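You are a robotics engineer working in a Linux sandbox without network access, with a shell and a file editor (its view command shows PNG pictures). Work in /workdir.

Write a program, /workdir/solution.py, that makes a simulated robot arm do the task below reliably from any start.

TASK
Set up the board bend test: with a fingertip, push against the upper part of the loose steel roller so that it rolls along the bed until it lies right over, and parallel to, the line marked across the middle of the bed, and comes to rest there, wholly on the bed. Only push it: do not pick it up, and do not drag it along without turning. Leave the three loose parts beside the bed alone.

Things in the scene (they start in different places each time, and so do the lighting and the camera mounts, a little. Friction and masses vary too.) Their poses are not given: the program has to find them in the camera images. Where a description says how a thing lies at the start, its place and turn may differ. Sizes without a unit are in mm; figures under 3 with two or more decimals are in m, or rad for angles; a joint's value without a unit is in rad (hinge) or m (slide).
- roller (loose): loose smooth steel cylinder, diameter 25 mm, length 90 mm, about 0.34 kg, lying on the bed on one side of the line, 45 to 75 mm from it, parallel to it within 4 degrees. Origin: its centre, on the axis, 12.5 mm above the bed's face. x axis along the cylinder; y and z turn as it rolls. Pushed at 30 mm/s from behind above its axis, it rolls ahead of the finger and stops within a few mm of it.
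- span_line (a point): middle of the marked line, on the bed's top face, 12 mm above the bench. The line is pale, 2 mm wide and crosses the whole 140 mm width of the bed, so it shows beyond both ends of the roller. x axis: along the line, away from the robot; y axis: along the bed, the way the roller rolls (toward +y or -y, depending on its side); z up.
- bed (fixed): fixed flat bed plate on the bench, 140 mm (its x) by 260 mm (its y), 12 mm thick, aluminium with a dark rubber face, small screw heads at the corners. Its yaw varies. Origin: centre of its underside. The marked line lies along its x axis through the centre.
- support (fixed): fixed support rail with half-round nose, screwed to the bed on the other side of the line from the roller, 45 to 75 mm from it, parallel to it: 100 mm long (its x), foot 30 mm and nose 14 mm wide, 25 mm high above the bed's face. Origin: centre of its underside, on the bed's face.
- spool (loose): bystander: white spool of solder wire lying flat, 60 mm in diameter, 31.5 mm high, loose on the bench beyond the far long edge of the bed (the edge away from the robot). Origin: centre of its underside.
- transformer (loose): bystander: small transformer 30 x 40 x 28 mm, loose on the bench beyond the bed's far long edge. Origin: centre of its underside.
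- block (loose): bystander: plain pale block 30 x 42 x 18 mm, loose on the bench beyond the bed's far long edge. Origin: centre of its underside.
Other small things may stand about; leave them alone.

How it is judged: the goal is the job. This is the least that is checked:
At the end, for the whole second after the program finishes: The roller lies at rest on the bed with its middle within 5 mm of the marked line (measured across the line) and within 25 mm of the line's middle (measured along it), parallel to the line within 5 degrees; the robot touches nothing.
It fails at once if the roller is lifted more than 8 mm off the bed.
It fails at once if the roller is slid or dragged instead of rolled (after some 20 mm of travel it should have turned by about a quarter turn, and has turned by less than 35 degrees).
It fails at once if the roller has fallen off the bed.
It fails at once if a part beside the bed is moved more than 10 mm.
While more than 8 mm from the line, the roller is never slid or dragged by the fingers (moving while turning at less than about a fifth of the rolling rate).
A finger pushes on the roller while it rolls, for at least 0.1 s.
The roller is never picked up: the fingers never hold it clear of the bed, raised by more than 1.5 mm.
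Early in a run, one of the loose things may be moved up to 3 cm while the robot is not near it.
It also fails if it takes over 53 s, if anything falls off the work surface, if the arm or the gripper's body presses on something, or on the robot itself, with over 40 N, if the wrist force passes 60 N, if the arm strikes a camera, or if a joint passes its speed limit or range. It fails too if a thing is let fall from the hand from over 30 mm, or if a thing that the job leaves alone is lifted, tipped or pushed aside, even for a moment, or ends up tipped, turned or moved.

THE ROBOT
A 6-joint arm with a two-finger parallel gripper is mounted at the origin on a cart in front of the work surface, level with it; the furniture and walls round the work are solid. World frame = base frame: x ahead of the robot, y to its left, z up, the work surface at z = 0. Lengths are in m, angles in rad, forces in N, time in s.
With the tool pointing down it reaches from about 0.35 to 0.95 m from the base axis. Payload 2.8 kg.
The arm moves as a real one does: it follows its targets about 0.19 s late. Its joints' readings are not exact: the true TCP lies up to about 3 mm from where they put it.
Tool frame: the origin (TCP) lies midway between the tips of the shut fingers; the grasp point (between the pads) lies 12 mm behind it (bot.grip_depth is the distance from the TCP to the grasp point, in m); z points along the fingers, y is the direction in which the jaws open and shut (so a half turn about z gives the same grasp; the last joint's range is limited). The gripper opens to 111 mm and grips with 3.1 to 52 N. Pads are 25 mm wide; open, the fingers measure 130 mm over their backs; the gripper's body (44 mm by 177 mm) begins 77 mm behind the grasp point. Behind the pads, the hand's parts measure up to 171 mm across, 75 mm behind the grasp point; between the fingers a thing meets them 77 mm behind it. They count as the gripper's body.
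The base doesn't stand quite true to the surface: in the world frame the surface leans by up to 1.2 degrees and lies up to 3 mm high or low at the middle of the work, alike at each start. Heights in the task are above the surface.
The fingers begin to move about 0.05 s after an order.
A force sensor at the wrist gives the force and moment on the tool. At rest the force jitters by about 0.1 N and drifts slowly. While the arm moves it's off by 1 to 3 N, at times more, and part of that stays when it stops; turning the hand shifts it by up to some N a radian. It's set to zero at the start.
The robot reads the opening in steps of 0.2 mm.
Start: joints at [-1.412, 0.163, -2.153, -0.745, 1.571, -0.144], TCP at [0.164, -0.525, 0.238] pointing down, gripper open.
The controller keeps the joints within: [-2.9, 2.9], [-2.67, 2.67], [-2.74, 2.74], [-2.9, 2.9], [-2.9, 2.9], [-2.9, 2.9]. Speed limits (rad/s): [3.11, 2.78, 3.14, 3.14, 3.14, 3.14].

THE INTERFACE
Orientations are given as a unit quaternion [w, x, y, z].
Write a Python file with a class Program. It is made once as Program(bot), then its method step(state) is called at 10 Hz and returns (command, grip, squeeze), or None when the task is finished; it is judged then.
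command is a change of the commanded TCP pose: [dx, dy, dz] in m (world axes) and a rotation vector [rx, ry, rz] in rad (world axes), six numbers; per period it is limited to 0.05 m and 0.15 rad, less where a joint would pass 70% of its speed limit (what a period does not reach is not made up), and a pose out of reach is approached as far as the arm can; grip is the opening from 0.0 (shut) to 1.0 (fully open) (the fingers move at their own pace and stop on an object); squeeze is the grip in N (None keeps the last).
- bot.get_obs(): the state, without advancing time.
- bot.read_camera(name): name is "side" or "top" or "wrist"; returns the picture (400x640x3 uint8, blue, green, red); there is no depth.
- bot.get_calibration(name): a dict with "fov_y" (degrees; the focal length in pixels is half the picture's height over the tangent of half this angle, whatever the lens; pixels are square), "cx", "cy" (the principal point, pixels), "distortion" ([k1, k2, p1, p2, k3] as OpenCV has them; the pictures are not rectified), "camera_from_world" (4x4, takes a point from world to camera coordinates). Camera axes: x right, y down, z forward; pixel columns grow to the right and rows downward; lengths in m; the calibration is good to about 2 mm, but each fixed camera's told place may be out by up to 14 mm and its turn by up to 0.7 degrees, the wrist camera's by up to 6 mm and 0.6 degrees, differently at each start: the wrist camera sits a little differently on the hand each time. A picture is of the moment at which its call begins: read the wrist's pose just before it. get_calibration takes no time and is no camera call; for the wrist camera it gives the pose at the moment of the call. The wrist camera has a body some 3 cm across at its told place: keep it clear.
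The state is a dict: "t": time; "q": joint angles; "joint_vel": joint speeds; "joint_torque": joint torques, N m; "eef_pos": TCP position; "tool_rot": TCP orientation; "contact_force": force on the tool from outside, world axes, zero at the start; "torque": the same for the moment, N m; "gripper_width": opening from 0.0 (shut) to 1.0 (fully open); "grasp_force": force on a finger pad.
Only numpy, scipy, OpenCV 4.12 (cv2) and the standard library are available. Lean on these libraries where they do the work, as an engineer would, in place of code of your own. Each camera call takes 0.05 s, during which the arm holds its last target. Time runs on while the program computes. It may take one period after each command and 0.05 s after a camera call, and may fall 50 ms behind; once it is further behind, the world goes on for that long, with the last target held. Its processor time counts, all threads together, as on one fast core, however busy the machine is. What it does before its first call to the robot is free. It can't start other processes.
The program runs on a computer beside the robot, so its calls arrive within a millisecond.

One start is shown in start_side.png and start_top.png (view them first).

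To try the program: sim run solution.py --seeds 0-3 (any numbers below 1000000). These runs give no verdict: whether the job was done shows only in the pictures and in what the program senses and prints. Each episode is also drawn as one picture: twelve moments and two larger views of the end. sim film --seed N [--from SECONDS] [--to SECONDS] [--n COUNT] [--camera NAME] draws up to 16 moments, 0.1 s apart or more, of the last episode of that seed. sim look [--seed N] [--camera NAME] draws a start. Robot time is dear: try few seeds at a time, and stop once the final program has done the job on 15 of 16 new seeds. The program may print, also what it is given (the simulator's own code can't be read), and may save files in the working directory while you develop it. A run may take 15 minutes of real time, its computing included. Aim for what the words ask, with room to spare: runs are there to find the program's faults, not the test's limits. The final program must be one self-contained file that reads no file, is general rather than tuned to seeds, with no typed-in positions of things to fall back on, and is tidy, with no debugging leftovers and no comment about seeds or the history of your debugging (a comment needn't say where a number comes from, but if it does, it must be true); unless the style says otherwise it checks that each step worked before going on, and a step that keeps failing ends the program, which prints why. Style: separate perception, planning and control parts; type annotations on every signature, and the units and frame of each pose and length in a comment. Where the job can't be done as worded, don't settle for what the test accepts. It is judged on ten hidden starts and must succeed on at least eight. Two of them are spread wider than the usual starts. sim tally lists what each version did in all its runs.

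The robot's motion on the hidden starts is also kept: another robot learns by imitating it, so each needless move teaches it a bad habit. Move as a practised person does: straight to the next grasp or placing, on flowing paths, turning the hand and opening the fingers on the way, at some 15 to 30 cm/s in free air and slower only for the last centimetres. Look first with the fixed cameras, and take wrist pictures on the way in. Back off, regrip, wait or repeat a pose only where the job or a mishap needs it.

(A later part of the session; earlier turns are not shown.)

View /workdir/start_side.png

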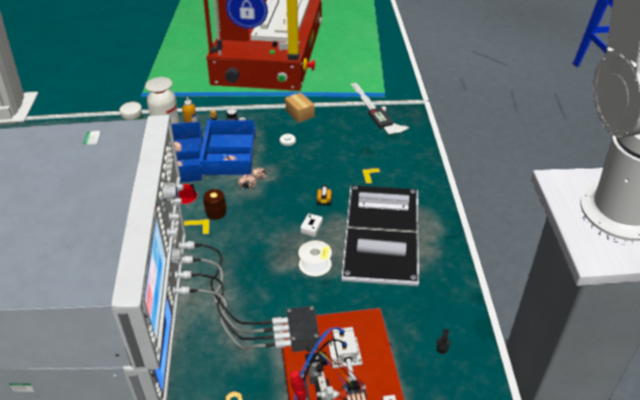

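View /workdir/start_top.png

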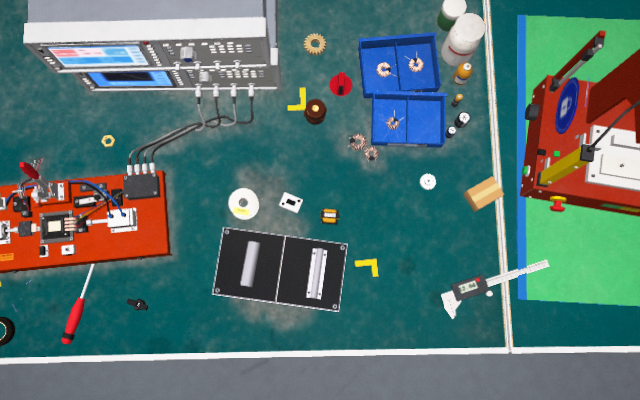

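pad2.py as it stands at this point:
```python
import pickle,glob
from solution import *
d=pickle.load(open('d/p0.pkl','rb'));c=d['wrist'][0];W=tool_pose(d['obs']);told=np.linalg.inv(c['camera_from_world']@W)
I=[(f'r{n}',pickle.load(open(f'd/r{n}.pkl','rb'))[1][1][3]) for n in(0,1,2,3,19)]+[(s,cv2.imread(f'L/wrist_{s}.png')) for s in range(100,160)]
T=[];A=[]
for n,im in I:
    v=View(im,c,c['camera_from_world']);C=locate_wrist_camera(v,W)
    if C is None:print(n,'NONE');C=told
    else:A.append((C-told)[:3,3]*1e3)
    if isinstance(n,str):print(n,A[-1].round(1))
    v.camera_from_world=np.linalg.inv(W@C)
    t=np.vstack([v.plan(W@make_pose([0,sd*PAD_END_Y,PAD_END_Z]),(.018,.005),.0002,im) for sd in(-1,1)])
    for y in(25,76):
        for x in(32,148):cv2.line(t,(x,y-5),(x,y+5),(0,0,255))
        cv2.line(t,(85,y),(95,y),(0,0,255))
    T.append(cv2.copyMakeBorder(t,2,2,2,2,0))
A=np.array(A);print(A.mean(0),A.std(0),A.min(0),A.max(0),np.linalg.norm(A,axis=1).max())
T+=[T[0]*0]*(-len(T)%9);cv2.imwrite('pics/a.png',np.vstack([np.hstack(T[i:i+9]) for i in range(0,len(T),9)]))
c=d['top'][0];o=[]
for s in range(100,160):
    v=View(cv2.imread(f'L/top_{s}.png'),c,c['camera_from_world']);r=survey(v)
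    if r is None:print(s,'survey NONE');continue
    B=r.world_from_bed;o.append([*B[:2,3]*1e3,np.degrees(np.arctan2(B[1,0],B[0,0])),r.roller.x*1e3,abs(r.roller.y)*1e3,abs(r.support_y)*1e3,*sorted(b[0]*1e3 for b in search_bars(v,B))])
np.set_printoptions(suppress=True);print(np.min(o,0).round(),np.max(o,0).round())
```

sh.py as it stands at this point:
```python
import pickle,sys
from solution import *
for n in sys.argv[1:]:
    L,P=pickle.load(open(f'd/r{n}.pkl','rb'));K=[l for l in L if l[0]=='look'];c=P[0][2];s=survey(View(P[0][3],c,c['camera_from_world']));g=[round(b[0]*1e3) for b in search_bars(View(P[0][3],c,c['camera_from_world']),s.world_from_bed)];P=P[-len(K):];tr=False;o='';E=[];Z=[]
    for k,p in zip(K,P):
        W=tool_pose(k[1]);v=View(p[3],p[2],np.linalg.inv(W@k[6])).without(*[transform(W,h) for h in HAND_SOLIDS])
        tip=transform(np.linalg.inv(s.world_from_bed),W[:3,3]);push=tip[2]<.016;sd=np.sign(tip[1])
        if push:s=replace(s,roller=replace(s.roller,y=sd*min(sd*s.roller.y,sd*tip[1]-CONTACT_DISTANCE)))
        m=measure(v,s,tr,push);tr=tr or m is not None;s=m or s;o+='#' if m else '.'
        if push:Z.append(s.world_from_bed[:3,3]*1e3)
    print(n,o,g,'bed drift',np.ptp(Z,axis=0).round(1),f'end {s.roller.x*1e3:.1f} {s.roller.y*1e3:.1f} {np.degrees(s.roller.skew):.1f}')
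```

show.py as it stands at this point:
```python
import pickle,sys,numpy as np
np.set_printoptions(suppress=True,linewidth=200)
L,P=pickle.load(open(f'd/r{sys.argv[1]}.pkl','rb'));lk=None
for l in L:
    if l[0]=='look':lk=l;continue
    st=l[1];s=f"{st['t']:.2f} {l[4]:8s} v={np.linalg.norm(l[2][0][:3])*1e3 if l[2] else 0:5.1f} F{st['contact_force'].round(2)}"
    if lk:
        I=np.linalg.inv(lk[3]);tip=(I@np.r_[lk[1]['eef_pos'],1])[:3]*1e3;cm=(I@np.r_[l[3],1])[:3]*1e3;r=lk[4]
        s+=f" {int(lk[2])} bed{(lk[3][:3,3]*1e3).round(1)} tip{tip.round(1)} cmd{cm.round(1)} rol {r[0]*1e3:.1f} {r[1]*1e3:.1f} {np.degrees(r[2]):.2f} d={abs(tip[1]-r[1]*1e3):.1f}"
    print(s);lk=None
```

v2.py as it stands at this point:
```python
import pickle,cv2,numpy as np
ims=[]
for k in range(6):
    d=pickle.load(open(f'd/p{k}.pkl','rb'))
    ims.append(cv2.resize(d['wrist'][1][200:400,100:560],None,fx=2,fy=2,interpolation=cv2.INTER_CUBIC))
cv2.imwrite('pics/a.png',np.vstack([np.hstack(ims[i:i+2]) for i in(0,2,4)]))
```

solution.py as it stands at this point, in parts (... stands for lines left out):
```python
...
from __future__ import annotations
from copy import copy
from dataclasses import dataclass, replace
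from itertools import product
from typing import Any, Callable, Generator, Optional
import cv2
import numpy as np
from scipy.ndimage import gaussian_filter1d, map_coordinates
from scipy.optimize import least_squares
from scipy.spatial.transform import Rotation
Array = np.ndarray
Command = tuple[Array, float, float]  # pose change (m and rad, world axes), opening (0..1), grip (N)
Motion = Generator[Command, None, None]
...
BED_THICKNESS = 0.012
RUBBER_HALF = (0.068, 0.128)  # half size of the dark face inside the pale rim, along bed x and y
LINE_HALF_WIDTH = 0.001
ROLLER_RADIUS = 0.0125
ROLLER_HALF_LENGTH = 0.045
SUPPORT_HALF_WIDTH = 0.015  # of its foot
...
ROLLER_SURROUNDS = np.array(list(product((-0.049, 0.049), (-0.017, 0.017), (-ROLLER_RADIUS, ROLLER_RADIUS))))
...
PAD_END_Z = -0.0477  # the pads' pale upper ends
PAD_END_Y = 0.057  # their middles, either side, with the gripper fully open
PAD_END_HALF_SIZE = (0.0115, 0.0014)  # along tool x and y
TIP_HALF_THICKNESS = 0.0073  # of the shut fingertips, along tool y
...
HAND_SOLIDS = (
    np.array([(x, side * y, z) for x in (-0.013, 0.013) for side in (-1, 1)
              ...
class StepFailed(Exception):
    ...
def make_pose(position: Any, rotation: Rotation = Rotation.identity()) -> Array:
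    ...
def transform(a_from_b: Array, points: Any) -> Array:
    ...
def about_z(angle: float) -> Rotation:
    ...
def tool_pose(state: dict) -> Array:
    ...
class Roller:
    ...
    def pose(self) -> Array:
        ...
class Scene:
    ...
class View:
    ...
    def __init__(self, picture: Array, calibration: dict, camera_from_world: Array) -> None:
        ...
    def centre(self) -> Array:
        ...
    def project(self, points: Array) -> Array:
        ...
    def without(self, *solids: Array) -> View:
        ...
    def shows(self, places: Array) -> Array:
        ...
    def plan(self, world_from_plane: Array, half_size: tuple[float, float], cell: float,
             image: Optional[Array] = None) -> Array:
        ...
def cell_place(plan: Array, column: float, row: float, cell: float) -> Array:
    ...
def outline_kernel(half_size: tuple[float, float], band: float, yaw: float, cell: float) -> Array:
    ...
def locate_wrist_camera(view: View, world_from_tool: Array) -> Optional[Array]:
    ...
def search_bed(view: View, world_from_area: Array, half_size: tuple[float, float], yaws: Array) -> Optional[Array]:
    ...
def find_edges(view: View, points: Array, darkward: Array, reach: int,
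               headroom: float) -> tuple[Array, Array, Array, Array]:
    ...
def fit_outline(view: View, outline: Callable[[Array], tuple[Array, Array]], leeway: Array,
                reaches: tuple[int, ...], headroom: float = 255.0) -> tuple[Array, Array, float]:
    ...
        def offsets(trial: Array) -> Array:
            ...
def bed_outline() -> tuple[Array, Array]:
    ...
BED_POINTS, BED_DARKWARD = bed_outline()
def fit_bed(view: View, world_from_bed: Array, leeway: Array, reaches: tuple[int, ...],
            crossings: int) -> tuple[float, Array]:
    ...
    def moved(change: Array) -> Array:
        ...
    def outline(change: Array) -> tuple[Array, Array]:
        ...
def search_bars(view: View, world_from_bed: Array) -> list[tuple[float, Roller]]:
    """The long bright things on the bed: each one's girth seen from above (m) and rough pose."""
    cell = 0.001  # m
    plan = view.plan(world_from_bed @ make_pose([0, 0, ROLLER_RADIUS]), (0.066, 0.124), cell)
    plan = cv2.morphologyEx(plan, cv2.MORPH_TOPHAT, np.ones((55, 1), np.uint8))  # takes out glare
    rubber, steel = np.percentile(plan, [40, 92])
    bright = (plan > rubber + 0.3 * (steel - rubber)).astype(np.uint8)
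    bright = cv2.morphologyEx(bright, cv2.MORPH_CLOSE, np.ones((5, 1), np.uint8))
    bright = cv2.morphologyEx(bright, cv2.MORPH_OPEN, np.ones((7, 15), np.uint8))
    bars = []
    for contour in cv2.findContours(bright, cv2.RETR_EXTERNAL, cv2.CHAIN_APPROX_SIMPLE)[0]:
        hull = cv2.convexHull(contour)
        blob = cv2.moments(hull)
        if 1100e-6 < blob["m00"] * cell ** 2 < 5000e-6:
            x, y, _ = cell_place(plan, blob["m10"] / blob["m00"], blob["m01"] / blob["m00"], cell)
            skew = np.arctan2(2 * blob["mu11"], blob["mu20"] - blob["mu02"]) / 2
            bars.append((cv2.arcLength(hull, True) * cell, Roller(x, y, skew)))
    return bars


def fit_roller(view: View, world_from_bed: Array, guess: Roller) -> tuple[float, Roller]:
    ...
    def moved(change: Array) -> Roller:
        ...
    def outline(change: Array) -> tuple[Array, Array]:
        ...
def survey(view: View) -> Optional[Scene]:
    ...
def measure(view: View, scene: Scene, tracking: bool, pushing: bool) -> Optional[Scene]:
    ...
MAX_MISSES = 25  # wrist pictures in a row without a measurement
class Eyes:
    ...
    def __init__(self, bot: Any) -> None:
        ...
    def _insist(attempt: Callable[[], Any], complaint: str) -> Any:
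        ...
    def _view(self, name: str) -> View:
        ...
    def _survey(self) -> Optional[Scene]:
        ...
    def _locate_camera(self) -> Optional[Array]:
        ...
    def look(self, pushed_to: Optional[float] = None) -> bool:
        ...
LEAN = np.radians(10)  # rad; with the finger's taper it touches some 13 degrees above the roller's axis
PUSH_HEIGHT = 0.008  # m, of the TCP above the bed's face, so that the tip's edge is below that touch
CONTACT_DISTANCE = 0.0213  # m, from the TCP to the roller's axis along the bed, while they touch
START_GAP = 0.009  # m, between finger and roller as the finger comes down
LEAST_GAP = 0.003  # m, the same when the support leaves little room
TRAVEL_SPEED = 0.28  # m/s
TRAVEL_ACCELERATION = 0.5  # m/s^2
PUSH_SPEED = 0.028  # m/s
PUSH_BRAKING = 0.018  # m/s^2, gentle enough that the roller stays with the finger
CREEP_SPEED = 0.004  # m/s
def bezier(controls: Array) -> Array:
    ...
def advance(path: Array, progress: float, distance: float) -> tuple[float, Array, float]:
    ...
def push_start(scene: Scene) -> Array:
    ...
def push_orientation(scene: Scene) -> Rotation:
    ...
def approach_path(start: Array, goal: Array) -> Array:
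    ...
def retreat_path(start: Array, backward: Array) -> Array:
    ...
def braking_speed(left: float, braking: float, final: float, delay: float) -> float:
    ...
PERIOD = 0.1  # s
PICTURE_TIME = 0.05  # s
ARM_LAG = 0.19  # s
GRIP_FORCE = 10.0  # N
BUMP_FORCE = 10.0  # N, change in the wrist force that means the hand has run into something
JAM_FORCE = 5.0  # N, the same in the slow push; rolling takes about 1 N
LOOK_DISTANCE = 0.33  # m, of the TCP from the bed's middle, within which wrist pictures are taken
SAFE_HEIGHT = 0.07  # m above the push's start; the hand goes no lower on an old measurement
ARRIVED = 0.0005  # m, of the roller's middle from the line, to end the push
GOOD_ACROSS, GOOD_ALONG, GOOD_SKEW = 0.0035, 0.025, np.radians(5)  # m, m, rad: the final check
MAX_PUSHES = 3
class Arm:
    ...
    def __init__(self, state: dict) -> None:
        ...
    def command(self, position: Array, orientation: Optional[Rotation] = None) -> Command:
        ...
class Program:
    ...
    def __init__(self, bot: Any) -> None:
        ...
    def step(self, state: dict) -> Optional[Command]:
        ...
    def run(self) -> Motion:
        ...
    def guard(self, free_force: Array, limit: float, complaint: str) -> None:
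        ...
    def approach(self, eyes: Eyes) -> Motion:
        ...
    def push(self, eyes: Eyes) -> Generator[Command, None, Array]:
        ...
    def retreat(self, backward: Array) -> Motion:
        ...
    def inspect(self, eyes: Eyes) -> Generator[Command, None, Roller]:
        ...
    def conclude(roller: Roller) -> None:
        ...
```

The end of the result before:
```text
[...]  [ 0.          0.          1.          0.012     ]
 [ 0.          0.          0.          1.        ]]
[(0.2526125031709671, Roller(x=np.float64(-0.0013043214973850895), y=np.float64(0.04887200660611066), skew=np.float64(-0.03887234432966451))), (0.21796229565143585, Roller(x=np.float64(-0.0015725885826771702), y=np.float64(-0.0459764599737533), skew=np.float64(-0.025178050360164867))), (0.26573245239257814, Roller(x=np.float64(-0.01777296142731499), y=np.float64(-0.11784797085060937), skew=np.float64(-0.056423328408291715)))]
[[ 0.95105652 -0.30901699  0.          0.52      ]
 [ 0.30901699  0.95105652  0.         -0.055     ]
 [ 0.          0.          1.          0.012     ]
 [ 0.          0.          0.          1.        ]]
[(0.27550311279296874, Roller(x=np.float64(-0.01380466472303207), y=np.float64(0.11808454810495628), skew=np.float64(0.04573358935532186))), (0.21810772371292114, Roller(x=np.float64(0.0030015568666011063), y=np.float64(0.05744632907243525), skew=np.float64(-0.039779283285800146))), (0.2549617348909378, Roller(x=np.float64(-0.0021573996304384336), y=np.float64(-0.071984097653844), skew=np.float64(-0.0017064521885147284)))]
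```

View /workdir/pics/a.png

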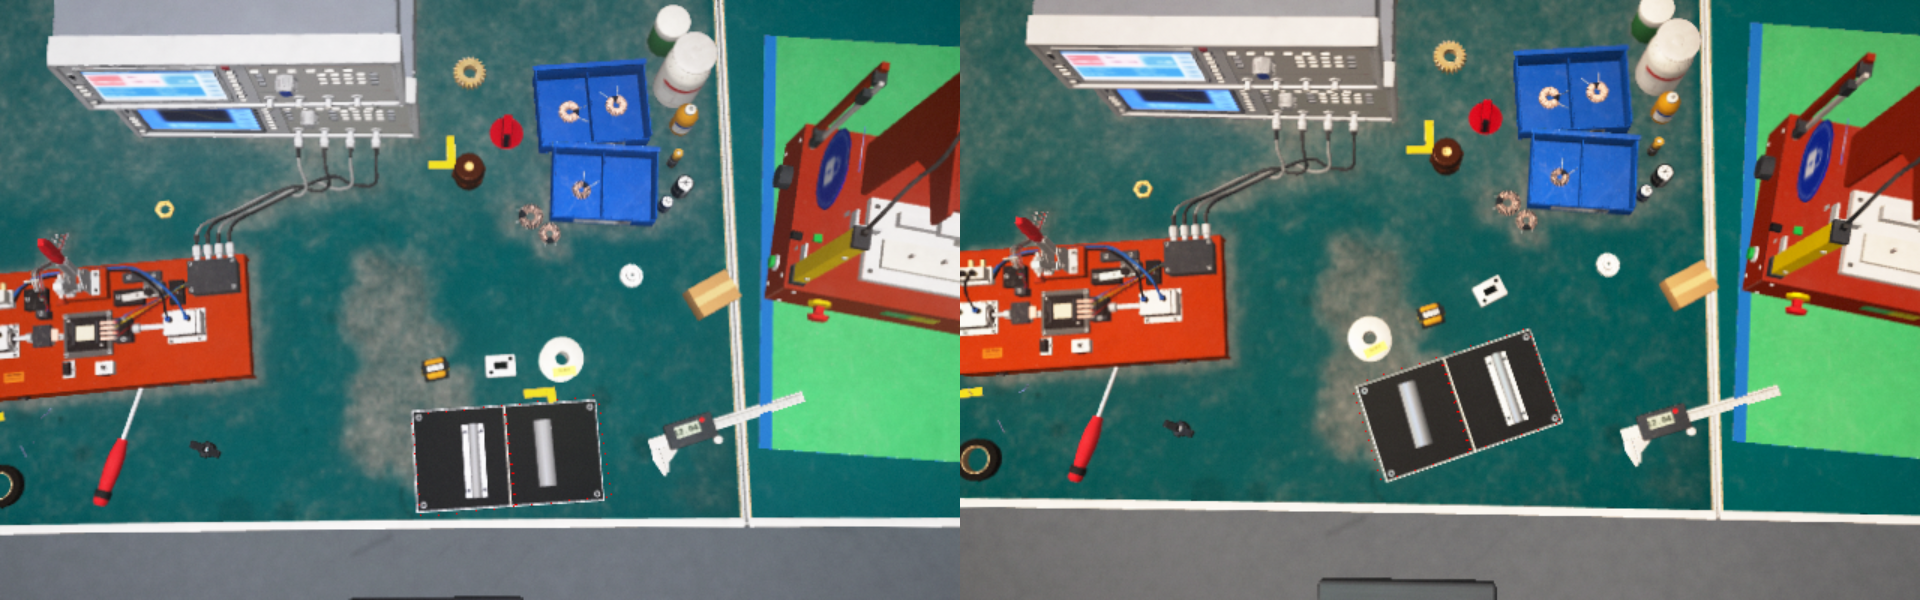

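```bash
cd /workdir; python3 - <<'E'
s=open('solution.py').read()
def rep(a,b):
    global s
    assert s.count(a)==1,a
    s=s.replace(a,b)
rep("np.ones((7, 15), np.uint8))","np.ones((7, 15), np.uint8), borderValue=0)")
rep('''        if 1100e-6 < blob["m00"] * cell ** 2 < 5000e-6:
            x, y, _ = cell_place(plan, blob["m10"] / blob["m00"], blob["m01"] / blob["m00"], cell)
''','''        if not 1100e-6 < cv2.contourArea(contour) * cell ** 2 < 5000e-6:  # m^2
            continue
        x, y, _ = cell_place(plan, blob["m10"] / blob["m00"], blob["m01"] / blob["m00"], cell)
        if abs(y) < RUBBER_HALF[1] - ROLLER_RADIUS:
''')
open('solution.py','w').write(s)
E
python3 pad2.py | tail -3; python3 sh.py 9 15 18; awk 'length>120' solution.py
(cat solution.py dbg_tail.py f_tail.py; echo FIRST=0.009) > dev.py; sim run dev.py --seeds 20-20
(cat solution.py dbg_tail.py f_tail.py; echo FIRST=-0.0042) > dev.py; sim run dev.py --seeds 0-0; python3 show.py 21 | sed 's/bed\[[^]]*\]//' | tail -58;python3 show.py 22 | sed 's/bed\[[^]]*\]//' | tail -26
```

```text
r19 [ 0.3 -0.1  2.5]
[ 0.63604251  0.28998752 -0.17775302] [2.65061727 2.55899314 2.78828045] [-4.9920989  -5.14429592 -6.37339552] [6.0344691  7.49717205 5.05183648] 7.802586320500822
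[ 445. -125.  -18.   -8.   43.   41.  218.  250.] [676. 140.  19.   6.  77.  79. 228. 264.]
9 ##################################### [258, 224] bed drift [0.3 0.4 0.4] end -0.4 -0.3 -0.3
15 ###################################### [226, 258] bed drift [0.1 0.5 0.6] end -14.4 0.7 -3.2
18 ######################################## [225, 258] bed drift [0.4 0.6 0.9] end 3.4 0.1 -0.1
            speed = min(speed + TRAVEL_ACCELERATION * PERIOD, braking_speed(left, TRAVEL_ACCELERATION, 0.03, PERIOD / 2))
seed 20: ran (11.31 s, 0.11 s of it while the program computed)
  peaks (forces smoothed over 0.04 s; joint_speed as a share of its limit): {'wrist_N': 1.15, 'joint_speed': 0.25}
  printed:
    Done: the roller lies -0.2 mm across the line and +0.5 mm along it, at -1.5 degrees to it.
    log 21
seed 20 drawn, picture: /workdir/pics/film_36_20.png
1 run
seed 0: ran (11.32 s, 0.07 s of it while the program computed)
  peaks (forces smoothed over 0.04 s; joint_speed as a share of its limit): {'wrist_N': 1.28, 'joint_speed': 0.28}
  printed:
    Done: the roller lies +0.4 mm across the line and -1.0 mm along it, at -3.5 degrees to it.
    log 22
seed 0 drawn, picture: /workdir/pics/film_37_0.png
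1 run
1.86 approach v= 43.2 F[-0.27  2.32  0.6 ] 1  tip[-136.4 -152.1  171.9] cmd[-88.1 -62.  142. ] rol 3.2 58.2 -1.54 d=210.3
2.01 approach v= 42.6 F[-1.28  0.92  1.47] 1  tip[-115.1 -114.5  163.1] cmd[-67.3 -27.4 128.8] rol 3.0 58.1 -1.55 d=172.6
2.16 approach v= 42.3 F[ 0.64 -0.51  1.52] 1  tip[-94.2 -77.9 151.4] cmd[-46.8   6.2 113.1] rol 3.0 58.1 -1.63 d=136.0
2.31 approach v= 41.9 F[ 0.46 -2.69  0.37] 1  tip[-73.3 -42.7 139. ] cmd[-27.3  37.8  93.8] rol 3.2 58.3 -1.55 d=101.0
2.46 approach v= 34.6 F[-1.17  0.98  0.45] 1  tip[-56.1  -6.9 121.9] cmd[-12.6  61.4  73.2] rol 3.1 58.3 -1.58 d=65.2
2.61 approach v= 27.5 F[-0.59 -1.53 -0.66] 1  tip[-37.5  25.5 103.6] cmd[-3.3 76.9 52.4] rol 3.0 58.3 -1.50 d=32.8
2.76 approach v= 20.5 F[-0.2   1.69  1.48] 1  tip[-21.9  51.9  83. ] cmd[ 1.2 84.9 33.7] rol 2.3 58.3 -1.56 d=6.4
2.91 approach v= 14.1 F[0.57 0.91 1.15] 1  tip[-10.9  70.5  62.1] cmd[ 2.8 87.8 19.7] rol 2.5 58.3 -1.53 d=12.2
3.06 approach v=  8.2 F[ 0.76 -0.88  1.5 ] 1  tip[-4.8 81.5 42.5] cmd[ 3.2 88.5 11.2] rol 2.5 58.3 -1.50 d=23.1
3.21 approach v=  3.3 F[-0.59 -0.47  0.08] 1  tip[-2.1 86.7 27. ] cmd[ 3.1 88.7  7.8] rol 2.5 58.4 -1.53 d=28.2
3.36 _push    v=  4.2 F[-0.48  0.63  0.21] 1  tip[-0.1 88.3 17. ] cmd[ 2.9 84.5  7.9] rol 2.5 58.5 -1.57 d=29.9
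3.51 _push    v=  4.2 F[-0.46 -0.12 -0.15] 1  tip[ 1.8 88.3 11.1] cmd[ 2.8 80.3  7.9] rol 2.4 58.5 -1.57 d=29.8
3.66 _push    v=  4.2 F[-0.03 -0.08  0.08] 1  tip[ 2.5 88.1  9.3] cmd[ 2.6 76.1  7.9] rol 2.3 58.5 -1.61 d=29.6
3.81 _push    v=  4.2 F[-0.36 -0.45  0.31] 1  tip[ 3.4 84.1  9.6] cmd[ 2.5 71.9  7.9] rol 2.4 58.5 -1.60 d=25.6
3.96 _push    v=  4.2 F[-0.03  0.82  1.43] 1  tip[ 4.1 78.2  9.9] cmd[ 2.5 67.7  8.1] rol 2.2 58.1 -1.55 d=20.1
4.11 _push    v=  4.2 F[-0.15  0.   -0.18] 1  tip[ 3.5 73.2  9.2] cmd[ 2.3 63.4  8. ] rol 2.2 52.1 -1.60 d=21.1
4.26 _push    v=  4.2 F[ 0.19 -0.32  0.2 ] 1  tip[ 2.5 69.1  8.1] cmd[ 2.2 59.2  8.1] rol 2.1 47.6 -1.64 d=21.5
4.41 _push    v=  4.2 F[0.15 0.43 0.55] 1  tip[ 1.8 65.   7.3] cmd[ 2.1 55.   8.1] rol 1.9 43.6 -1.56 d=21.5
4.56 _push    v=  4.2 F[0.41 1.06 0.78] 1  tip[ 1.3 60.7  6.7] cmd[ 2.  50.8  8. ] rol 1.8 39.2 -1.59 d=21.5
4.71 _push    v=  3.8 F[ 0.31 -0.19  0.53] 1  tip[ 1.8 56.2  7.9] cmd[ 1.9 47.   8. ] rol 1.6 34.9 -1.59 d=21.3
4.86 _push    v=  3.4 F[-0.06  0.39  0.33] 1  tip[ 2.1 51.9  8.5] cmd[ 1.8 43.6  7.9] rol 1.6 30.9 -1.58 d=21.1
5.01 _push    v=  3.0 F[-0.15  0.48  0.4 ] 1  tip[ 2.  47.9  8.5] cmd[ 1.7 40.5  7.9] rol 1.5 26.9 -1.59 d=21.0
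5.16 _push    v=  2.7 F[0.34 0.28 0.24] 1  tip[ 2.  44.4  8.5] cmd[ 1.7 37.8  7.9] rol 1.4 23.3 -1.63 d=21.1
5.31 _push    v=  2.3 F[-0.   -0.67  0.75] 1  tip[ 1.8 41.   8.5] cmd[ 1.6 35.5  8. ] rol 1.3 20.0 -1.62 d=21.1
5.46 _push    v=  1.9 F[-0.4   0.16  0.85] 1  tip[ 1.8 38.3  8.6] cmd[ 1.6 33.6  8. ] rol 1.2 17.2 -1.59 d=21.1
5.61 _push    v=  1.2 F[-0.51  0.39  0.82] 1  tip[ 1.7 36.   8.6] cmd[ 1.6 32.4  8. ] rol 1.2 13.3 -0.01 d=22.7
5.76 _push    v=  1.0 F[-0.33  0.06  0.49] 1  tip[ 1.6 33.8  8.6] cmd[ 1.5 31.4  8. ] rol 1.1 12.2 -0.45 d=21.7
5.91 _push    v=  0.8 F[-0.18 -0.04 -0.15] 1  tip[ 1.6 32.4  8.6] cmd[ 1.5 30.6  8. ] rol 1.1 11.3 -1.60 d=21.1
6.06 _push    v=  0.6 F[-0.3  -0.06 -0.04] 1  tip[ 1.6 31.4  8.5] cmd[ 1.5 30.   8. ] rol 1.1 10.4 -1.64 d=21.0
6.21 retreat  v=  4.9 F[-0.08 -0.02  0.38] 1  tip[ 1.6 30.5  8.6] cmd[ 1.6 32.5 12.2] rol 1.0 9.5 -1.60 d=20.9
6.36 retreat  v= 10.0 F[-0.49 -0.2   0.29]
6.46 retreat  v= 15.0 F[-0.29 -0.73 -0.25]
6.56 retreat  v= 14.1 F[-0.6  -1.77 -2.02]
6.66 retreat  v=  9.1 F[-0.37  0.89 -0.25]
6.76 retreat  v=  2.8 F[-0.76  1.09 -0.02]
6.86 inspect  v=  0.0 F[-0.33 -0.89  1.3 ] 1  tip[ 7.4 27.7 55.9] cmd[ 2.5 34.7 62.9] rol 1.1 8.8 -1.57 d=18.9
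7.01 approach v= 11.0 F[-0.49 -0.12  1.86] 1  tip[ 5.6 30.7 65.2] cmd[ 2.3 37.6 52.5] rol 1.0 8.8 -1.50 d=21.9
7.21 approach v= 20.1 F[ 0.1  -0.25  0.5 ] 1  tip[ 3.4 33.2 63.7] cmd[ 2.1 38.7 32.4] rol 1.2 8.8 -1.54 d=24.4
7.36 approach v= 13.7 F[-0.72  0.15  0.63] 1  tip[ 3.4 35.6 58.6] cmd[ 2.1 39.  18.8] rol 1.2 8.8 -1.55 d=26.8
7.51 approach v=  7.9 F[-0.27 -0.44  0.75] 1  tip[ 2.3 37.6 40.8] cmd[ 2.  39.2 10.8] rol 1.2 8.9 -1.55 d=28.7
7.66 approach v=  2.9 F[ 0.98  0.15 -0.86] 1  tip[-0.7 39.2 23.1] cmd[ 1.9 39.2  8. ] rol 1.1 8.9 -1.56 d=30.2
7.81 _push    v=  2.9 F[ 0.08  0.24 -0.16] 1  tip[-1.9 39.7 13. ] cmd[ 1.7 36.2  7.9] rol 1.1 8.9 -1.54 d=30.9
7.96 _push    v=  2.9 F[-0.45  0.44  0.24] 1  tip[-1.1 39.5  9.1] cmd[ 1.6 33.3  8. ] rol 1.1 8.9 -1.55 d=30.6
8.11 _push    v=  2.8 F[-0.37  0.15  0.69] 1  tip[ 1.1 38.7  8.9] cmd[ 1.5 30.6  7.9] rol 1.1 8.9 -1.55 d=29.8
8.26 _push    v=  2.6 F[-0.88  0.16 -0.01] 1  tip[ 2.2 36.9  9.4] cmd[ 1.5 28.   8. ] rol 1.0 8.9 -1.56 d=28.0
8.41 _push    v=  2.0 F[-0.22 -0.25  0.23] 1  tip[ 2.8 32.4  9.6] cmd[ 1.4 25.9  7.9] rol 1.0 9.0 -1.65 d=23.5
8.56 _push    v=  1.8 F[-0.09  0.55  0.23] 1  tip[ 3.  28.6  9.7] cmd[ 1.4 24.1  7.9] rol -2.5 8.4 -1.63 d=20.1
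8.71 _push    v=  1.2 F[-0.21 -0.53 -0.3 ] 1  tip[ 2.  26.3  8.8] cmd[ 1.3 22.9  8. ] rol -2.6 4.3 -1.68 d=22.0
8.86 _push    v=  1.0 F[-0.69 -0.27  0.52] 1  tip[ 1.5 24.5  8.3] cmd[ 1.3 21.9  8. ] rol -2.4 3.6 -1.65 d=20.9
9.01 _push    v=  0.7 F[-0.27 -0.11 -0.02] 1  tip[ 1.2 23.3  7.9] cmd[ 1.3 21.2  8. ] rol -2.6 2.2 -1.63 d=21.1
9.16 retreat  v=  4.9 F[-0.11 -0.48  0.32] 1  tip[ 1.1 22.3  7.7] cmd[ 1.4 23.7 12.2] rol -2.6 1.1 -1.66 d=21.1
9.31 retreat  v= 10.0 F[-0.41  0.01  0.47]
9.41 retreat  v= 15.0 F[-0.26  0.32  0.73]
9.51 retreat  v= 14.1 F[-0.51 -0.59 -0.53]
9.61 retreat  v=  9.1 F[-0.12 -0.56  0.47]
9.71 retreat  v=  2.8 F[-1.34 -0.86  0.81]
9.81 inspect  v=  0.0 F[-1.24  0.17  1.34] 1  tip[ 6.7 19.2 55. ] cmd[ 2.3 26.  63. ] rol 0.8 -0.2 -1.61 d=19.4
9.96          v=  0.0 F[-0.22  0.24  0.71] 1  tip[ 6.2 20.8 64.7] cmd[ 2.3 26.  63.1] rol 0.5 -0.2 -1.54 d=21.0
6.58 retreat  v= 14.1 F[-1.65 -0.54 -1.05]
6.67 retreat  v=  9.1 F[-0.23 -0.39  0.09]
6.78 retreat  v=  2.8 F[-0.99 -0.62 -0.42]
6.88 inspect  v=  0.0 F[0.2  0.04 1.64] 1  tip[  5.  -16.7  55.5] cmd[  1.7 -21.6  62.9] rol 3.0 4.7 -3.56 d=21.4
7.03 approach v= 11.2 F[-0.45 -0.41  0.01] 1  tip[  3.5 -19.8  64.1] cmd[  2.6 -10.6  60.8] rol 3.0 4.6 -3.49 d=24.4
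7.22 approach v= 22.5 F[-0.21  0.15  0.07] 1  tip[  1.9 -20.7  62.7] cmd[ 3.9 10.7 54. ] rol 3.0 4.7 -3.51 d=25.4
7.38 approach v= 22.7 F[-0.   -0.21 -0.05] 1  tip[  1.1 -12.9  61.8] cmd[ 4.8 27.9 39.2] rol 2.9 4.7 -3.54 d=17.6
7.53 approach v= 16.4 F[-0.49  0.44 -0.01] 1  tip[ 4.1  3.7 59.6] cmd[ 4.7 33.6 24. ] rol 2.3 4.8 -3.55 d=1.0
7.67 approach v= 10.4 F[-1.93 -0.28 -0.25] 1  tip[ 5.2 20.  47.4] cmd[ 4.5 34.8 13.7] rol 2.4 4.8 -3.49 d=15.2
7.83 approach v=  5.2 F[-0.16  0.91 -0.81] 1  tip[ 2.1 27.4 30. ] cmd[ 4.3 35.1  8.6] rol 2.4 4.8 -3.49 d=22.6
7.97 _push    v=  1.6 F[-1.25 -0.29 -0.43] 1  tip[ 2.7 29.4 17.6] cmd[ 4.2 33.5  8.7] rol 2.4 4.8 -3.54 d=24.7
8.12 _push    v=  1.9 F[-0.94  0.2   0.15] 1  tip[ 3.8 31.8 11. ] cmd[ 4.1 31.6  8.4] rol 2.2 4.7 -3.52 d=27.0
8.28 _push    v=  2.0 F[-0.44 -0.09 -0.02] 1  tip[ 4.1 32.6  9.6] cmd[ 3.9 29.6  8.3] rol 2.3 4.8 -3.52 d=27.9
8.43 _push    v=  2.1 F[-0.71 -0.3   0.29] 1  tip[ 4.7 32.8 10.2] cmd[ 3.8 27.6  8.2] rol 2.3 4.8 -3.53 d=28.0
8.57 _push    v=  2.1 F[-0.57 -0.24 -0.03] 1  tip[ 5.1 32.8 10.6] cmd[ 3.7 25.5  8.2] rol 2.3 4.8 -3.58 d=28.1
8.72 _push    v=  1.9 F[0.06 0.14 0.36] 1  tip[ 5.5 31.3 10.1] cmd[ 3.5 23.7  8.1] rol 2.2 4.8 -3.53 d=26.5
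8.88 _push    v=  1.2 F[-0.71 -0.08 -0.73] 1  tip[ 5.6 27.4  9.5] cmd[ 3.5 22.3  8. ] rol 2.3 4.8 -3.53 d=22.7
9.03 _push    v=  1.0 F[-0.38  0.22  1.06] 1  tip[ 4.4 24.6  8.5] cmd[ 3.3 21.3  7.8] rol 2.1 3.7 -3.46 d=20.9
9.18 retreat  v=  4.9 F[-0.45  0.15  0.35] 1  tip[ 3.7 22.7  7.9] cmd[ 3.6 23.9 12. ] rol 2.0 1.4 -3.48 d=21.3
9.32 retreat  v= 10.0 F[-0.27  0.22  0.38]
9.43 retreat  v= 15.0 F[-0.57  0.19  0.18]
9.53 retreat  v= 14.1 F[-0.54  0.28 -1.39]
9.62 retreat  v=  9.1 F[ 1.61 -0.11  0.34]
9.72 retreat  v=  2.8 F[-0.98 -0.06 -1.18]
9.82 inspect  v=  0.0 F[0.36 0.04 0.23] 1  tip[ 7.9 22.3 53.9] cmd[ 4.6 26.6 62.7] rol -1.1 0.4 -3.59 d=21.9
9.97          v=  0.0 F[-1.49  0.11  0.23] 1  tip[ 7.2 24.2 63.2] cmd[ 4.6 26.6 62.8] rol -1.0 0.4 -3.52 d=23.7
```

```bash
cd /workdir; python3 - <<'E'
s=open('solution.py').read()
a="            speed = min(speed + TRAVEL_ACCELERATION * PERIOD, braking_speed(left, TRAVEL_ACCELERATION, 0.03, PERIOD / 2))\n"
assert a in s
s=s.replace(a,"            limit = braking_speed(left, TRAVEL_ACCELERATION, PUSH_SPEED, PERIOD / 2)\n            speed = min(speed + TRAVEL_ACCELERATION * PERIOD, limit)\n")
open('solution.py','w').write(s)
E
sed -n '/^def search_bars/,/^def measure/p' solution.py; sim run solution.py --seeds 1000-1007
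```

```text
def search_bars(view: View, world_from_bed: Array) -> list[tuple[float, Roller]]:
    """The long bright things on the bed: each one's girth seen from above (m) and rough pose."""
    cell = 0.001  # m
    plan = view.plan(world_from_bed @ make_pose([0, 0, ROLLER_RADIUS]), (0.066, 0.124), cell)
    plan = cv2.morphologyEx(plan, cv2.MORPH_TOPHAT, np.ones((55, 1), np.uint8))  # takes out glare
    rubber, steel = np.percentile(plan, [40, 92])
    bright = (plan > rubber + 0.3 * (steel - rubber)).astype(np.uint8)
    bright = cv2.morphologyEx(bright, cv2.MORPH_CLOSE, np.ones((5, 1), np.uint8))
    bright = cv2.morphologyEx(bright, cv2.MORPH_OPEN, np.ones((7, 15), np.uint8), borderValue=0)
    bars = []
    for contour in cv2.findContours(bright, cv2.RETR_EXTERNAL, cv2.CHAIN_APPROX_SIMPLE)[0]:
        hull = cv2.convexHull(contour)
        blob = cv2.moments(hull)
        if not 1100e-6 < cv2.contourArea(contour) * cell ** 2 < 5000e-6:  # m^2
            continue
        x, y, _ = cell_place(plan, blob["m10"] / blob["m00"], blob["m01"] / blob["m00"], cell)
        if abs(y) < RUBBER_HALF[1] - ROLLER_RADIUS:
            skew = np.arctan2(2 * blob["mu11"], blob["mu20"] - blob["mu02"]) / 2
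            bars.append((cv2.arcLength(hull, True) * cell, Roller(x, y, skew)))
    return bars


def fit_roller(view: View, world_from_bed: Array, guess: Roller) -> tuple[float, Roller]:
    """Fit the roller to its outline against the rubber.

    Returns the share of the outline in view that bears the fit out (0 unless some of both long
    sides does), and the roller.
    """
    camera = transform(np.linalg.inv(world_from_bed), view.centre())  # m, bed frame
    stations = np.linspace(-0.041, 0.041, 24)  # m along the axis
    arc = np.linspace(-0.3, 0.3, 4)  # rad about the axis

    def moved(change: Array) -> Roller:
        return Roller(guess.x + change[0], guess.y + change[1], guess.skew + change[2])

    def outline(change: Array) -> tuple[Array, Array]:
        bed_from_roller = moved(change).pose()
        radius = ROLLER_RADIUS + change[3]  # m, as it seems: the shaded side can fade into the rubber
        along, across, up = transform(np.linalg.inv(bed_from_roller), camera)
        facing = np.arctan2(across, up)
        points, darkward = [], []  # roller frame
        for side in (-1, 1):
            tangent = facing + side * np.arccos(ROLLER_RADIUS / np.hypot(across, up))
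            radial = np.array([0.0, np.sin(tangent), np.cos(tangent)])
            rim = facing + arc + np.pi * (side * along > ROLLER_HALF_LENGTH)  # underside of an end in view
            points += [np.outer(stations, [1, 0, 0]) + radius * radial,
                       np.column_stack([np.full(len(arc), side * ROLLER_HALF_LENGTH),
                                        ROLLER_RADIUS * np.sin(rim), ROLLER_RADIUS * np.cos(rim)])]
            darkward += [np.tile(radial, (len(stations), 1)), np.tile([side, 0.0, 0.0], (len(arc), 1))]
        pose = world_from_bed @ bed_from_roller
        return transform(pose, np.vstack(points)), np.vstack(darkward) @ pose[:3, :3].T

    leeway = np.array([0.004, 0.010, 0.05, 0.0003])
    change, matched, share = fit_outline(view, outline, leeway, (10, 3), headroom=45.0)
    sides = matched.reshape(2, -1)[:, :len(stations)].sum(axis=1)
    plausible = sides.min() >= 4 and sides.sum() >= 18 and abs(change[3]) < 0.003
    return share if plausible else 0.0, moved(change)


def survey(view: View) -> Optional[Scene]:
    """The scene from the top camera, searched for all over the bench in front of the robot."""
    bench = make_pose([0.60, 0.0, BED_THICKNESS])  # world frame: middle of the area searched
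    world_from_bed = search_bed(view, bench, (0.34, 0.48), np.radians(np.arange(-60, 61, 6)))
    if world_from_bed is not None:
        world_from_bed = search_bed(view, world_from_bed, (0.10, 0.16), np.radians(np.arange(-4, 5)))
    if world_from_bed is None:
        return None
    bars = sorted(search_bars(view, world_from_bed), key=lambda bar: bar[0])
    if len(bars) != 2:
        return None
    (_, roller), (_, support) = bars  # the support is both longer and wider than the roller
    return Scene(world_from_bed, roller, support.y)


def measure(view: View, scene: Scene, tracking: bool, pushing: bool) -> Optional[Scene]:
seed 1000: ran (9.12 s, 0.07 s of it while the program computed)
  peaks (forces smoothed over 0.04 s; joint_speed as a share of its limit): {'wrist_N': 0.95, 'joint_speed': 0.2}
  printed:
    Done: the roller lies -0.3 mm across the line and +1.8 mm along it, at -1.9 degrees to it.
seed 1001: ran (8.77 s, 0.07 s of it while the program computed)
  peaks (forces smoothed over 0.04 s; joint_speed as a share of its limit): {'wrist_N': 0.91, 'joint_speed': 0.21}
  printed:
    Done: the roller lies -0.3 mm across the line and -4.2 mm along it, at +3.2 degrees to it.
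seed 1002: ran (8.4 s, 0.05 s of it while the program computed)
  peaks (forces smoothed over 0.04 s; joint_speed as a share of its limit): {'wrist_N': 0.95, 'joint_speed': 0.29}
  printed:
    Done: the roller lies +0.4 mm across the line and +4.1 mm along it, at -1.1 degrees to it.
seed 1003: ran (8.07 s, 0.07 s of it while the program computed)
  peaks (forces smoothed over 0.04 s; joint_speed as a share of its limit): {'wrist_N': 1.01, 'joint_speed': 0.22}
  printed:
    Done: the roller lies -0.5 mm across the line and -1.5 mm along it, at -2.6 degrees to it.
seed 1004: ran (8.85 s, 0.1 s of it while the program computed)
  peaks (forces smoothed over 0.04 s; joint_speed as a share of its limit): {'wrist_N': 1.13, 'joint_speed': 0.27}
  printed:
    Done: the roller lies +0.3 mm across the line and -9.7 mm along it, at -2.0 degrees to it.
seed 1005: ran (8.96 s, 0.16 s of it while the program computed)
  peaks (forces smoothed over 0.04 s; joint_speed as a share of its limit): {'wrist_N': 1.2, 'joint_speed': 0.22}
  printed:
    Done: the roller lies +0.0 mm across the line and -2.1 mm along it, at -2.3 degrees to it.
seed 1006: ran (8.81 s, 0.11 s of it while the program computed)
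  peaks (forces smoothed over 0.04 s; joint_speed as a share of its limit): {'wrist_N': 0.7, 'joint_speed': 0.21}
  printed:
    Done: the roller lies -0.4 mm across the line and -2.6 mm along it, at +1.7 degrees to it.
seed 1007: ran (8.25 s, 0.05 s of it while the program computed)
  peaks (forces smoothed over 0.04 s; joint_speed as a share of its limit): {'wrist_N': 1.03, 'joint_speed': 0.26}
  printed:
    Done: the roller lies -0.1 mm across the line and -2.8 mm along it, at -0.1 degrees to it.
seed 1000 drawn, picture: /workdir/pics/film_45_1000.png
seed 1001 drawn, picture: /workdir/pics/film_45_1001.png
seed 1002 drawn, picture: /workdir/pics/film_45_1002.png
seed 1003 drawn, picture: /workdir/pics/film_45_1003.png
seed 1004 drawn, picture: /workdir/pics/film_45_1004.png
seed 1005 drawn, picture: /workdir/pics/film_45_1005.png
seed 1006 drawn, picture: /workdir/pics/film_45_1006.png
seed 1007 drawn, picture: /workdir/pics/film_45_1007.png
8 run
```

```bash
cd /workdir; sim run solution.py --seeds 1008-1015 | grep -v drawn; sim tally | tail -8; python3 - <<'E'
import cv2,glob,numpy as np
I=[cv2.putText(cv2.imread(sorted(glob.glob(f'pics/film_*_{s}.png'))[-1])[675:1075,50:520].copy(),str(s),(5,390),0,.8,(0,255,255),2) for s in range(1000,1016)]
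cv2.imwrite('pics/a.png',np.vstack([np.hstack(I[i:i+4]) for i in range(0,16,4)]))
E
```

View /workdir/pics/a.png

```text
seed 1008: ran (9.09 s, 0.14 s of it while the program computed)
  peaks (forces smoothed over 0.04 s; joint_speed as a share of its limit): {'wrist_N': 1.02, 'joint_speed': 0.19}
  printed:
    Done: the roller lies +0.3 mm across the line and -6.1 mm along it, at -2.0 degrees to it.
seed 1009: ran (8.97 s, 0.32 s of it while the program computed)
  peaks (forces smoothed over 0.04 s; joint_speed as a share of its limit): {'wrist_N': 1.13, 'joint_speed': 0.2}
  printed:
    Done: the roller lies -0.2 mm across the line and -13.7 mm along it, at -3.1 degrees to it.
seed 1010: ran (9.13 s, 0.13 s of it while the program computed)
  peaks (forces smoothed over 0.04 s; joint_speed as a share of its limit): {'wrist_N': 1.02, 'joint_speed': 0.22}
  printed:
    Done: the roller lies +0.0 mm across the line and -7.2 mm along it, at +2.4 degrees to it.
seed 1011: ran (8.97 s, 0.12 s of it while the program computed)
  peaks (forces smoothed over 0.04 s; joint_speed as a share of its limit): {'wrist_N': 0.81, 'joint_speed': 0.2}
  printed:
    Done: the roller lies +0.1 mm across the line and +5.9 mm along it, at -1.0 degrees to it.
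seed 1012: ran (9.36 s, 0.11 s of it while the program computed)
  peaks (forces smoothed over 0.04 s; joint_speed as a share of its limit): {'wrist_N': 1.23, 'joint_speed': 0.25}
  printed:
    Done: the roller lies -0.0 mm across the line and +4.9 mm along it, at -2.1 degrees to it.
seed 1013: ran (8.7 s, 0.1 s of it while the program computed)
  peaks (forces smoothed over 0.04 s; joint_speed as a share of its limit): {'wrist_N': 0.94, 'joint_speed': 0.2}
  printed:
    Done: the roller lies +0.0 mm across the line and +3.2 mm along it, at -3.0 degrees to it.
seed 1014: ran (9.05 s, 0.1 s of it while the program computed)
  peaks (forces smoothed over 0.04 s; joint_speed as a share of its limit): {'wrist_N': 1.06, 'joint_speed': 0.22}
  printed:
    Done: the roller lies +0.1 mm across the line and +0.4 mm along it, at -0.4 degrees to it.
seed 1015: ran (9.1 s, 0.1 s of it while the program computed)
  peaks (forces smoothed over 0.04 s; joint_speed as a share of its limit): {'wrist_N': 0.9, 'joint_speed': 0.21}
  printed:
    Done: the roller lies +0.3 mm across the line and -0.4 mm along it, at -2.8 degrees to it.
8 run
version 10, dev.py: 1 runs, on seeds 0; peak wrist force 1 N, highest fall 0 mm, largest shift of a thing to be left alone 0 mm
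version 11, dev.py: 4 runs, on seeds 2-5; peak wrist force 2 N, highest fall 0 mm, largest shift of a thing to be left alone 0 mm
version 12, dev.py: 6 runs, on seeds 6-11; peak wrist force 1 N, highest fall 0 mm, largest shift of a thing to be left alone 0 mm
version 13, dev.py: 1 runs, on seeds 20; peak wrist force 0 N, highest fall 0 mm, largest shift of a thing to be left alone 0 mm
version 14, dev.py: 1 runs, on seeds 0; peak wrist force 1 N, highest fall 0 mm, largest shift of a thing to be left alone 0 mm
version 15, dev.py: 1 runs, on seeds 20; peak wrist force 1 N, highest fall 0 mm, largest shift of a thing to be left alone 0 mm
version 16, dev.py: 1 runs, on seeds 0; peak wrist force 1 N, highest fall 0 mm, largest shift of a thing to be left alone 0 mm
version 17, solution.py as it stands: 16 runs, on seeds 1000-1015; peak wrist force 1 N, highest fall 0 mm, largest shift of a thing to be left alone 0 mm
```

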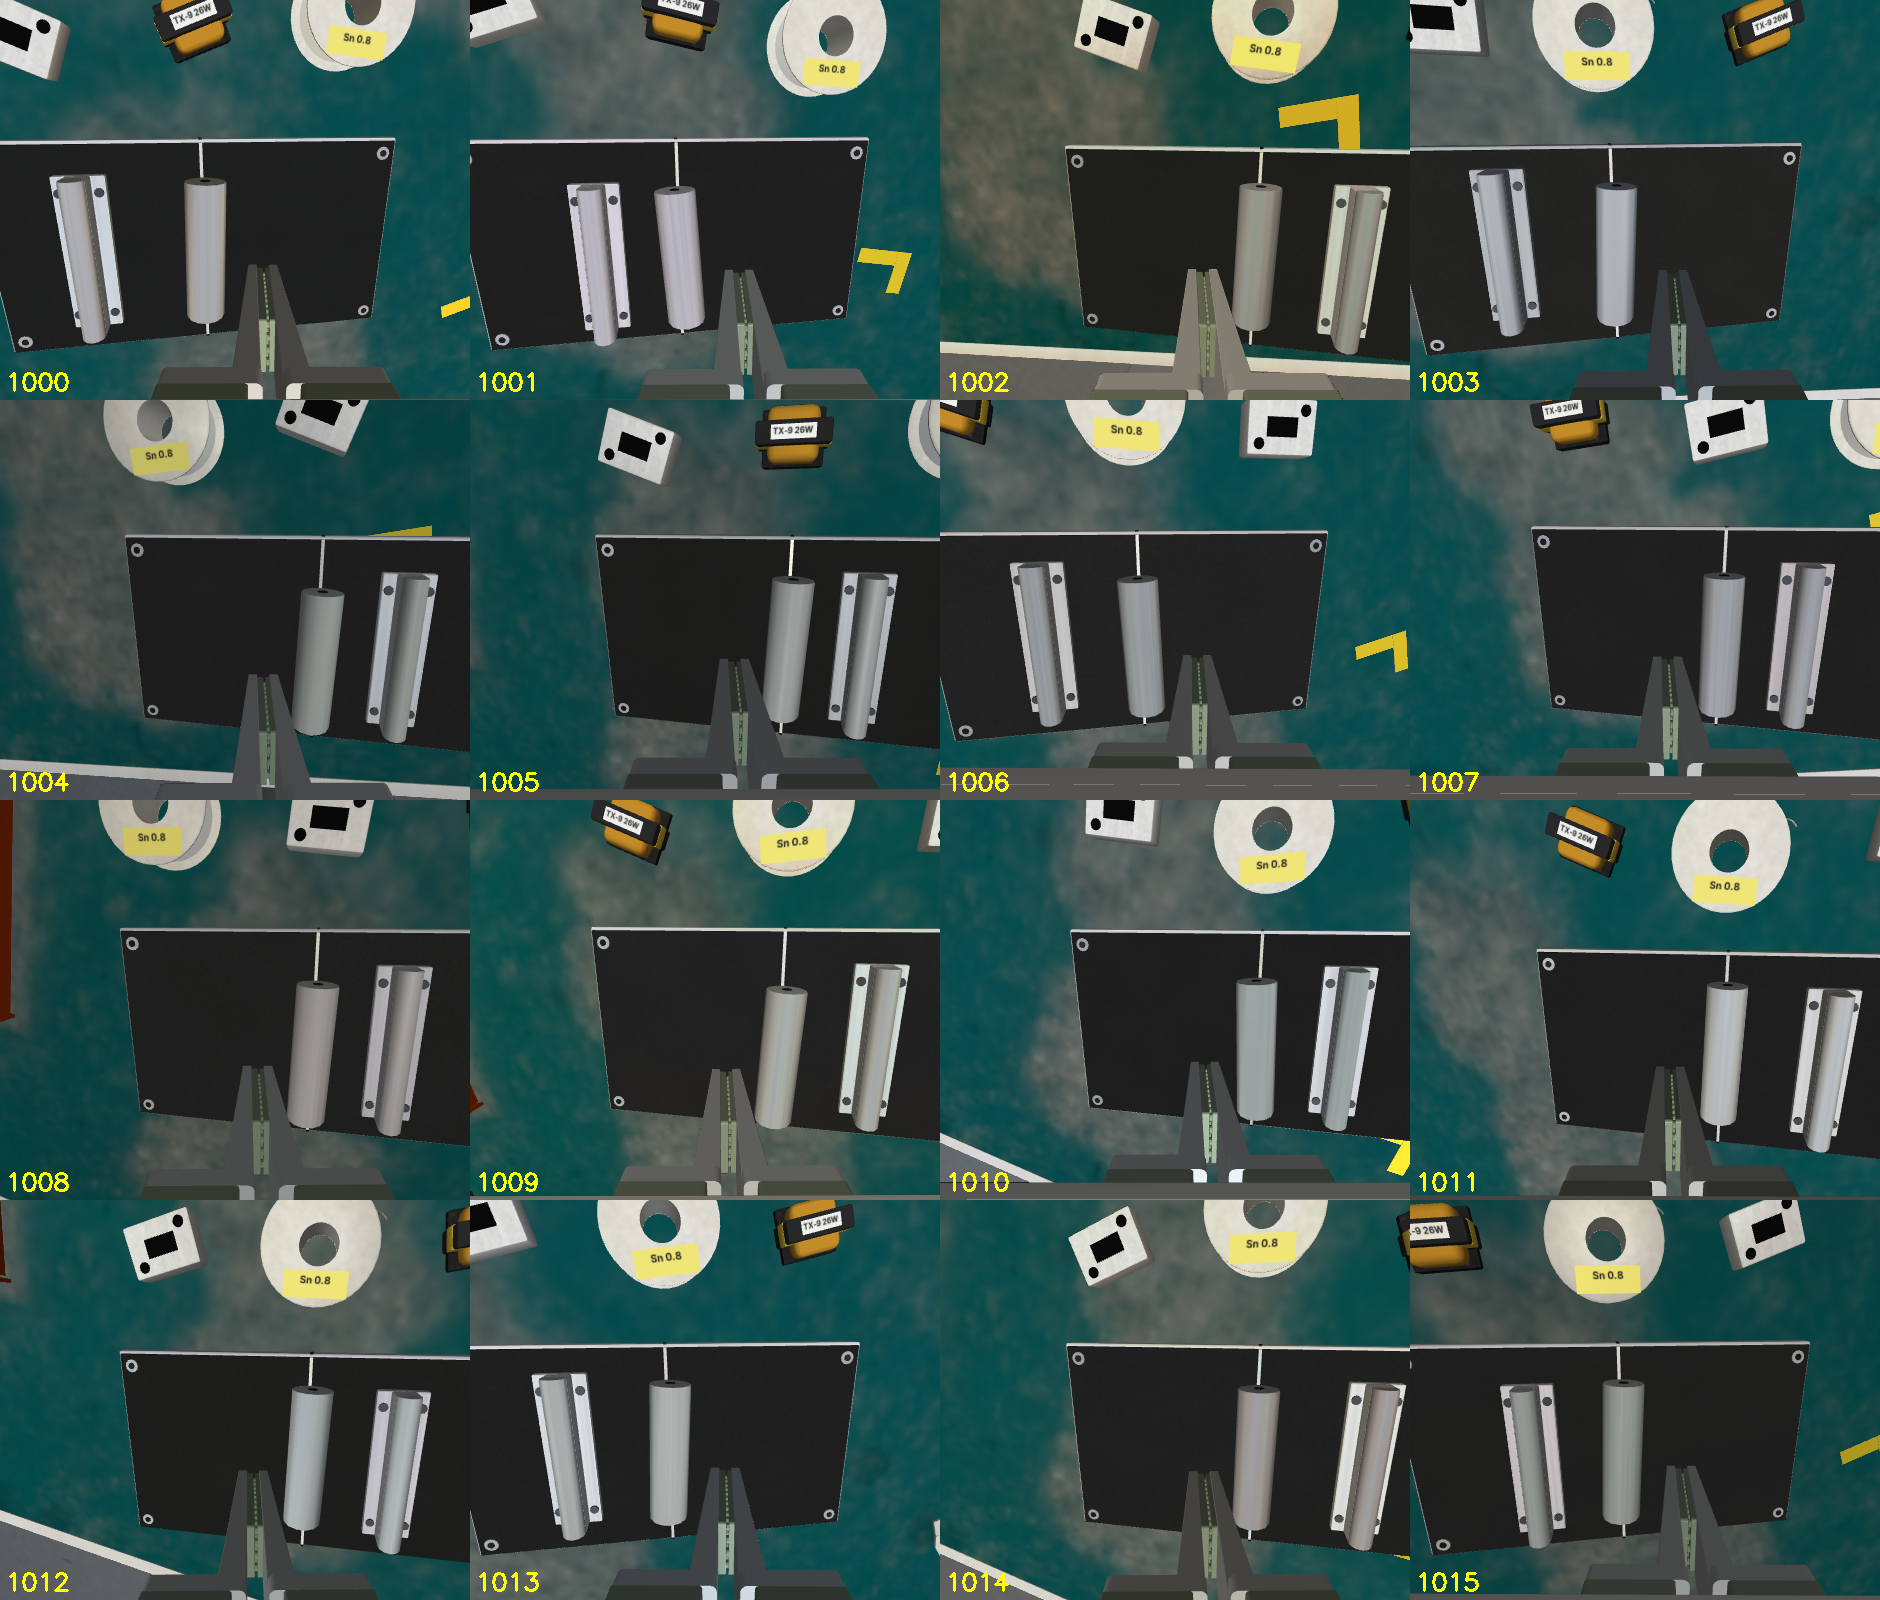

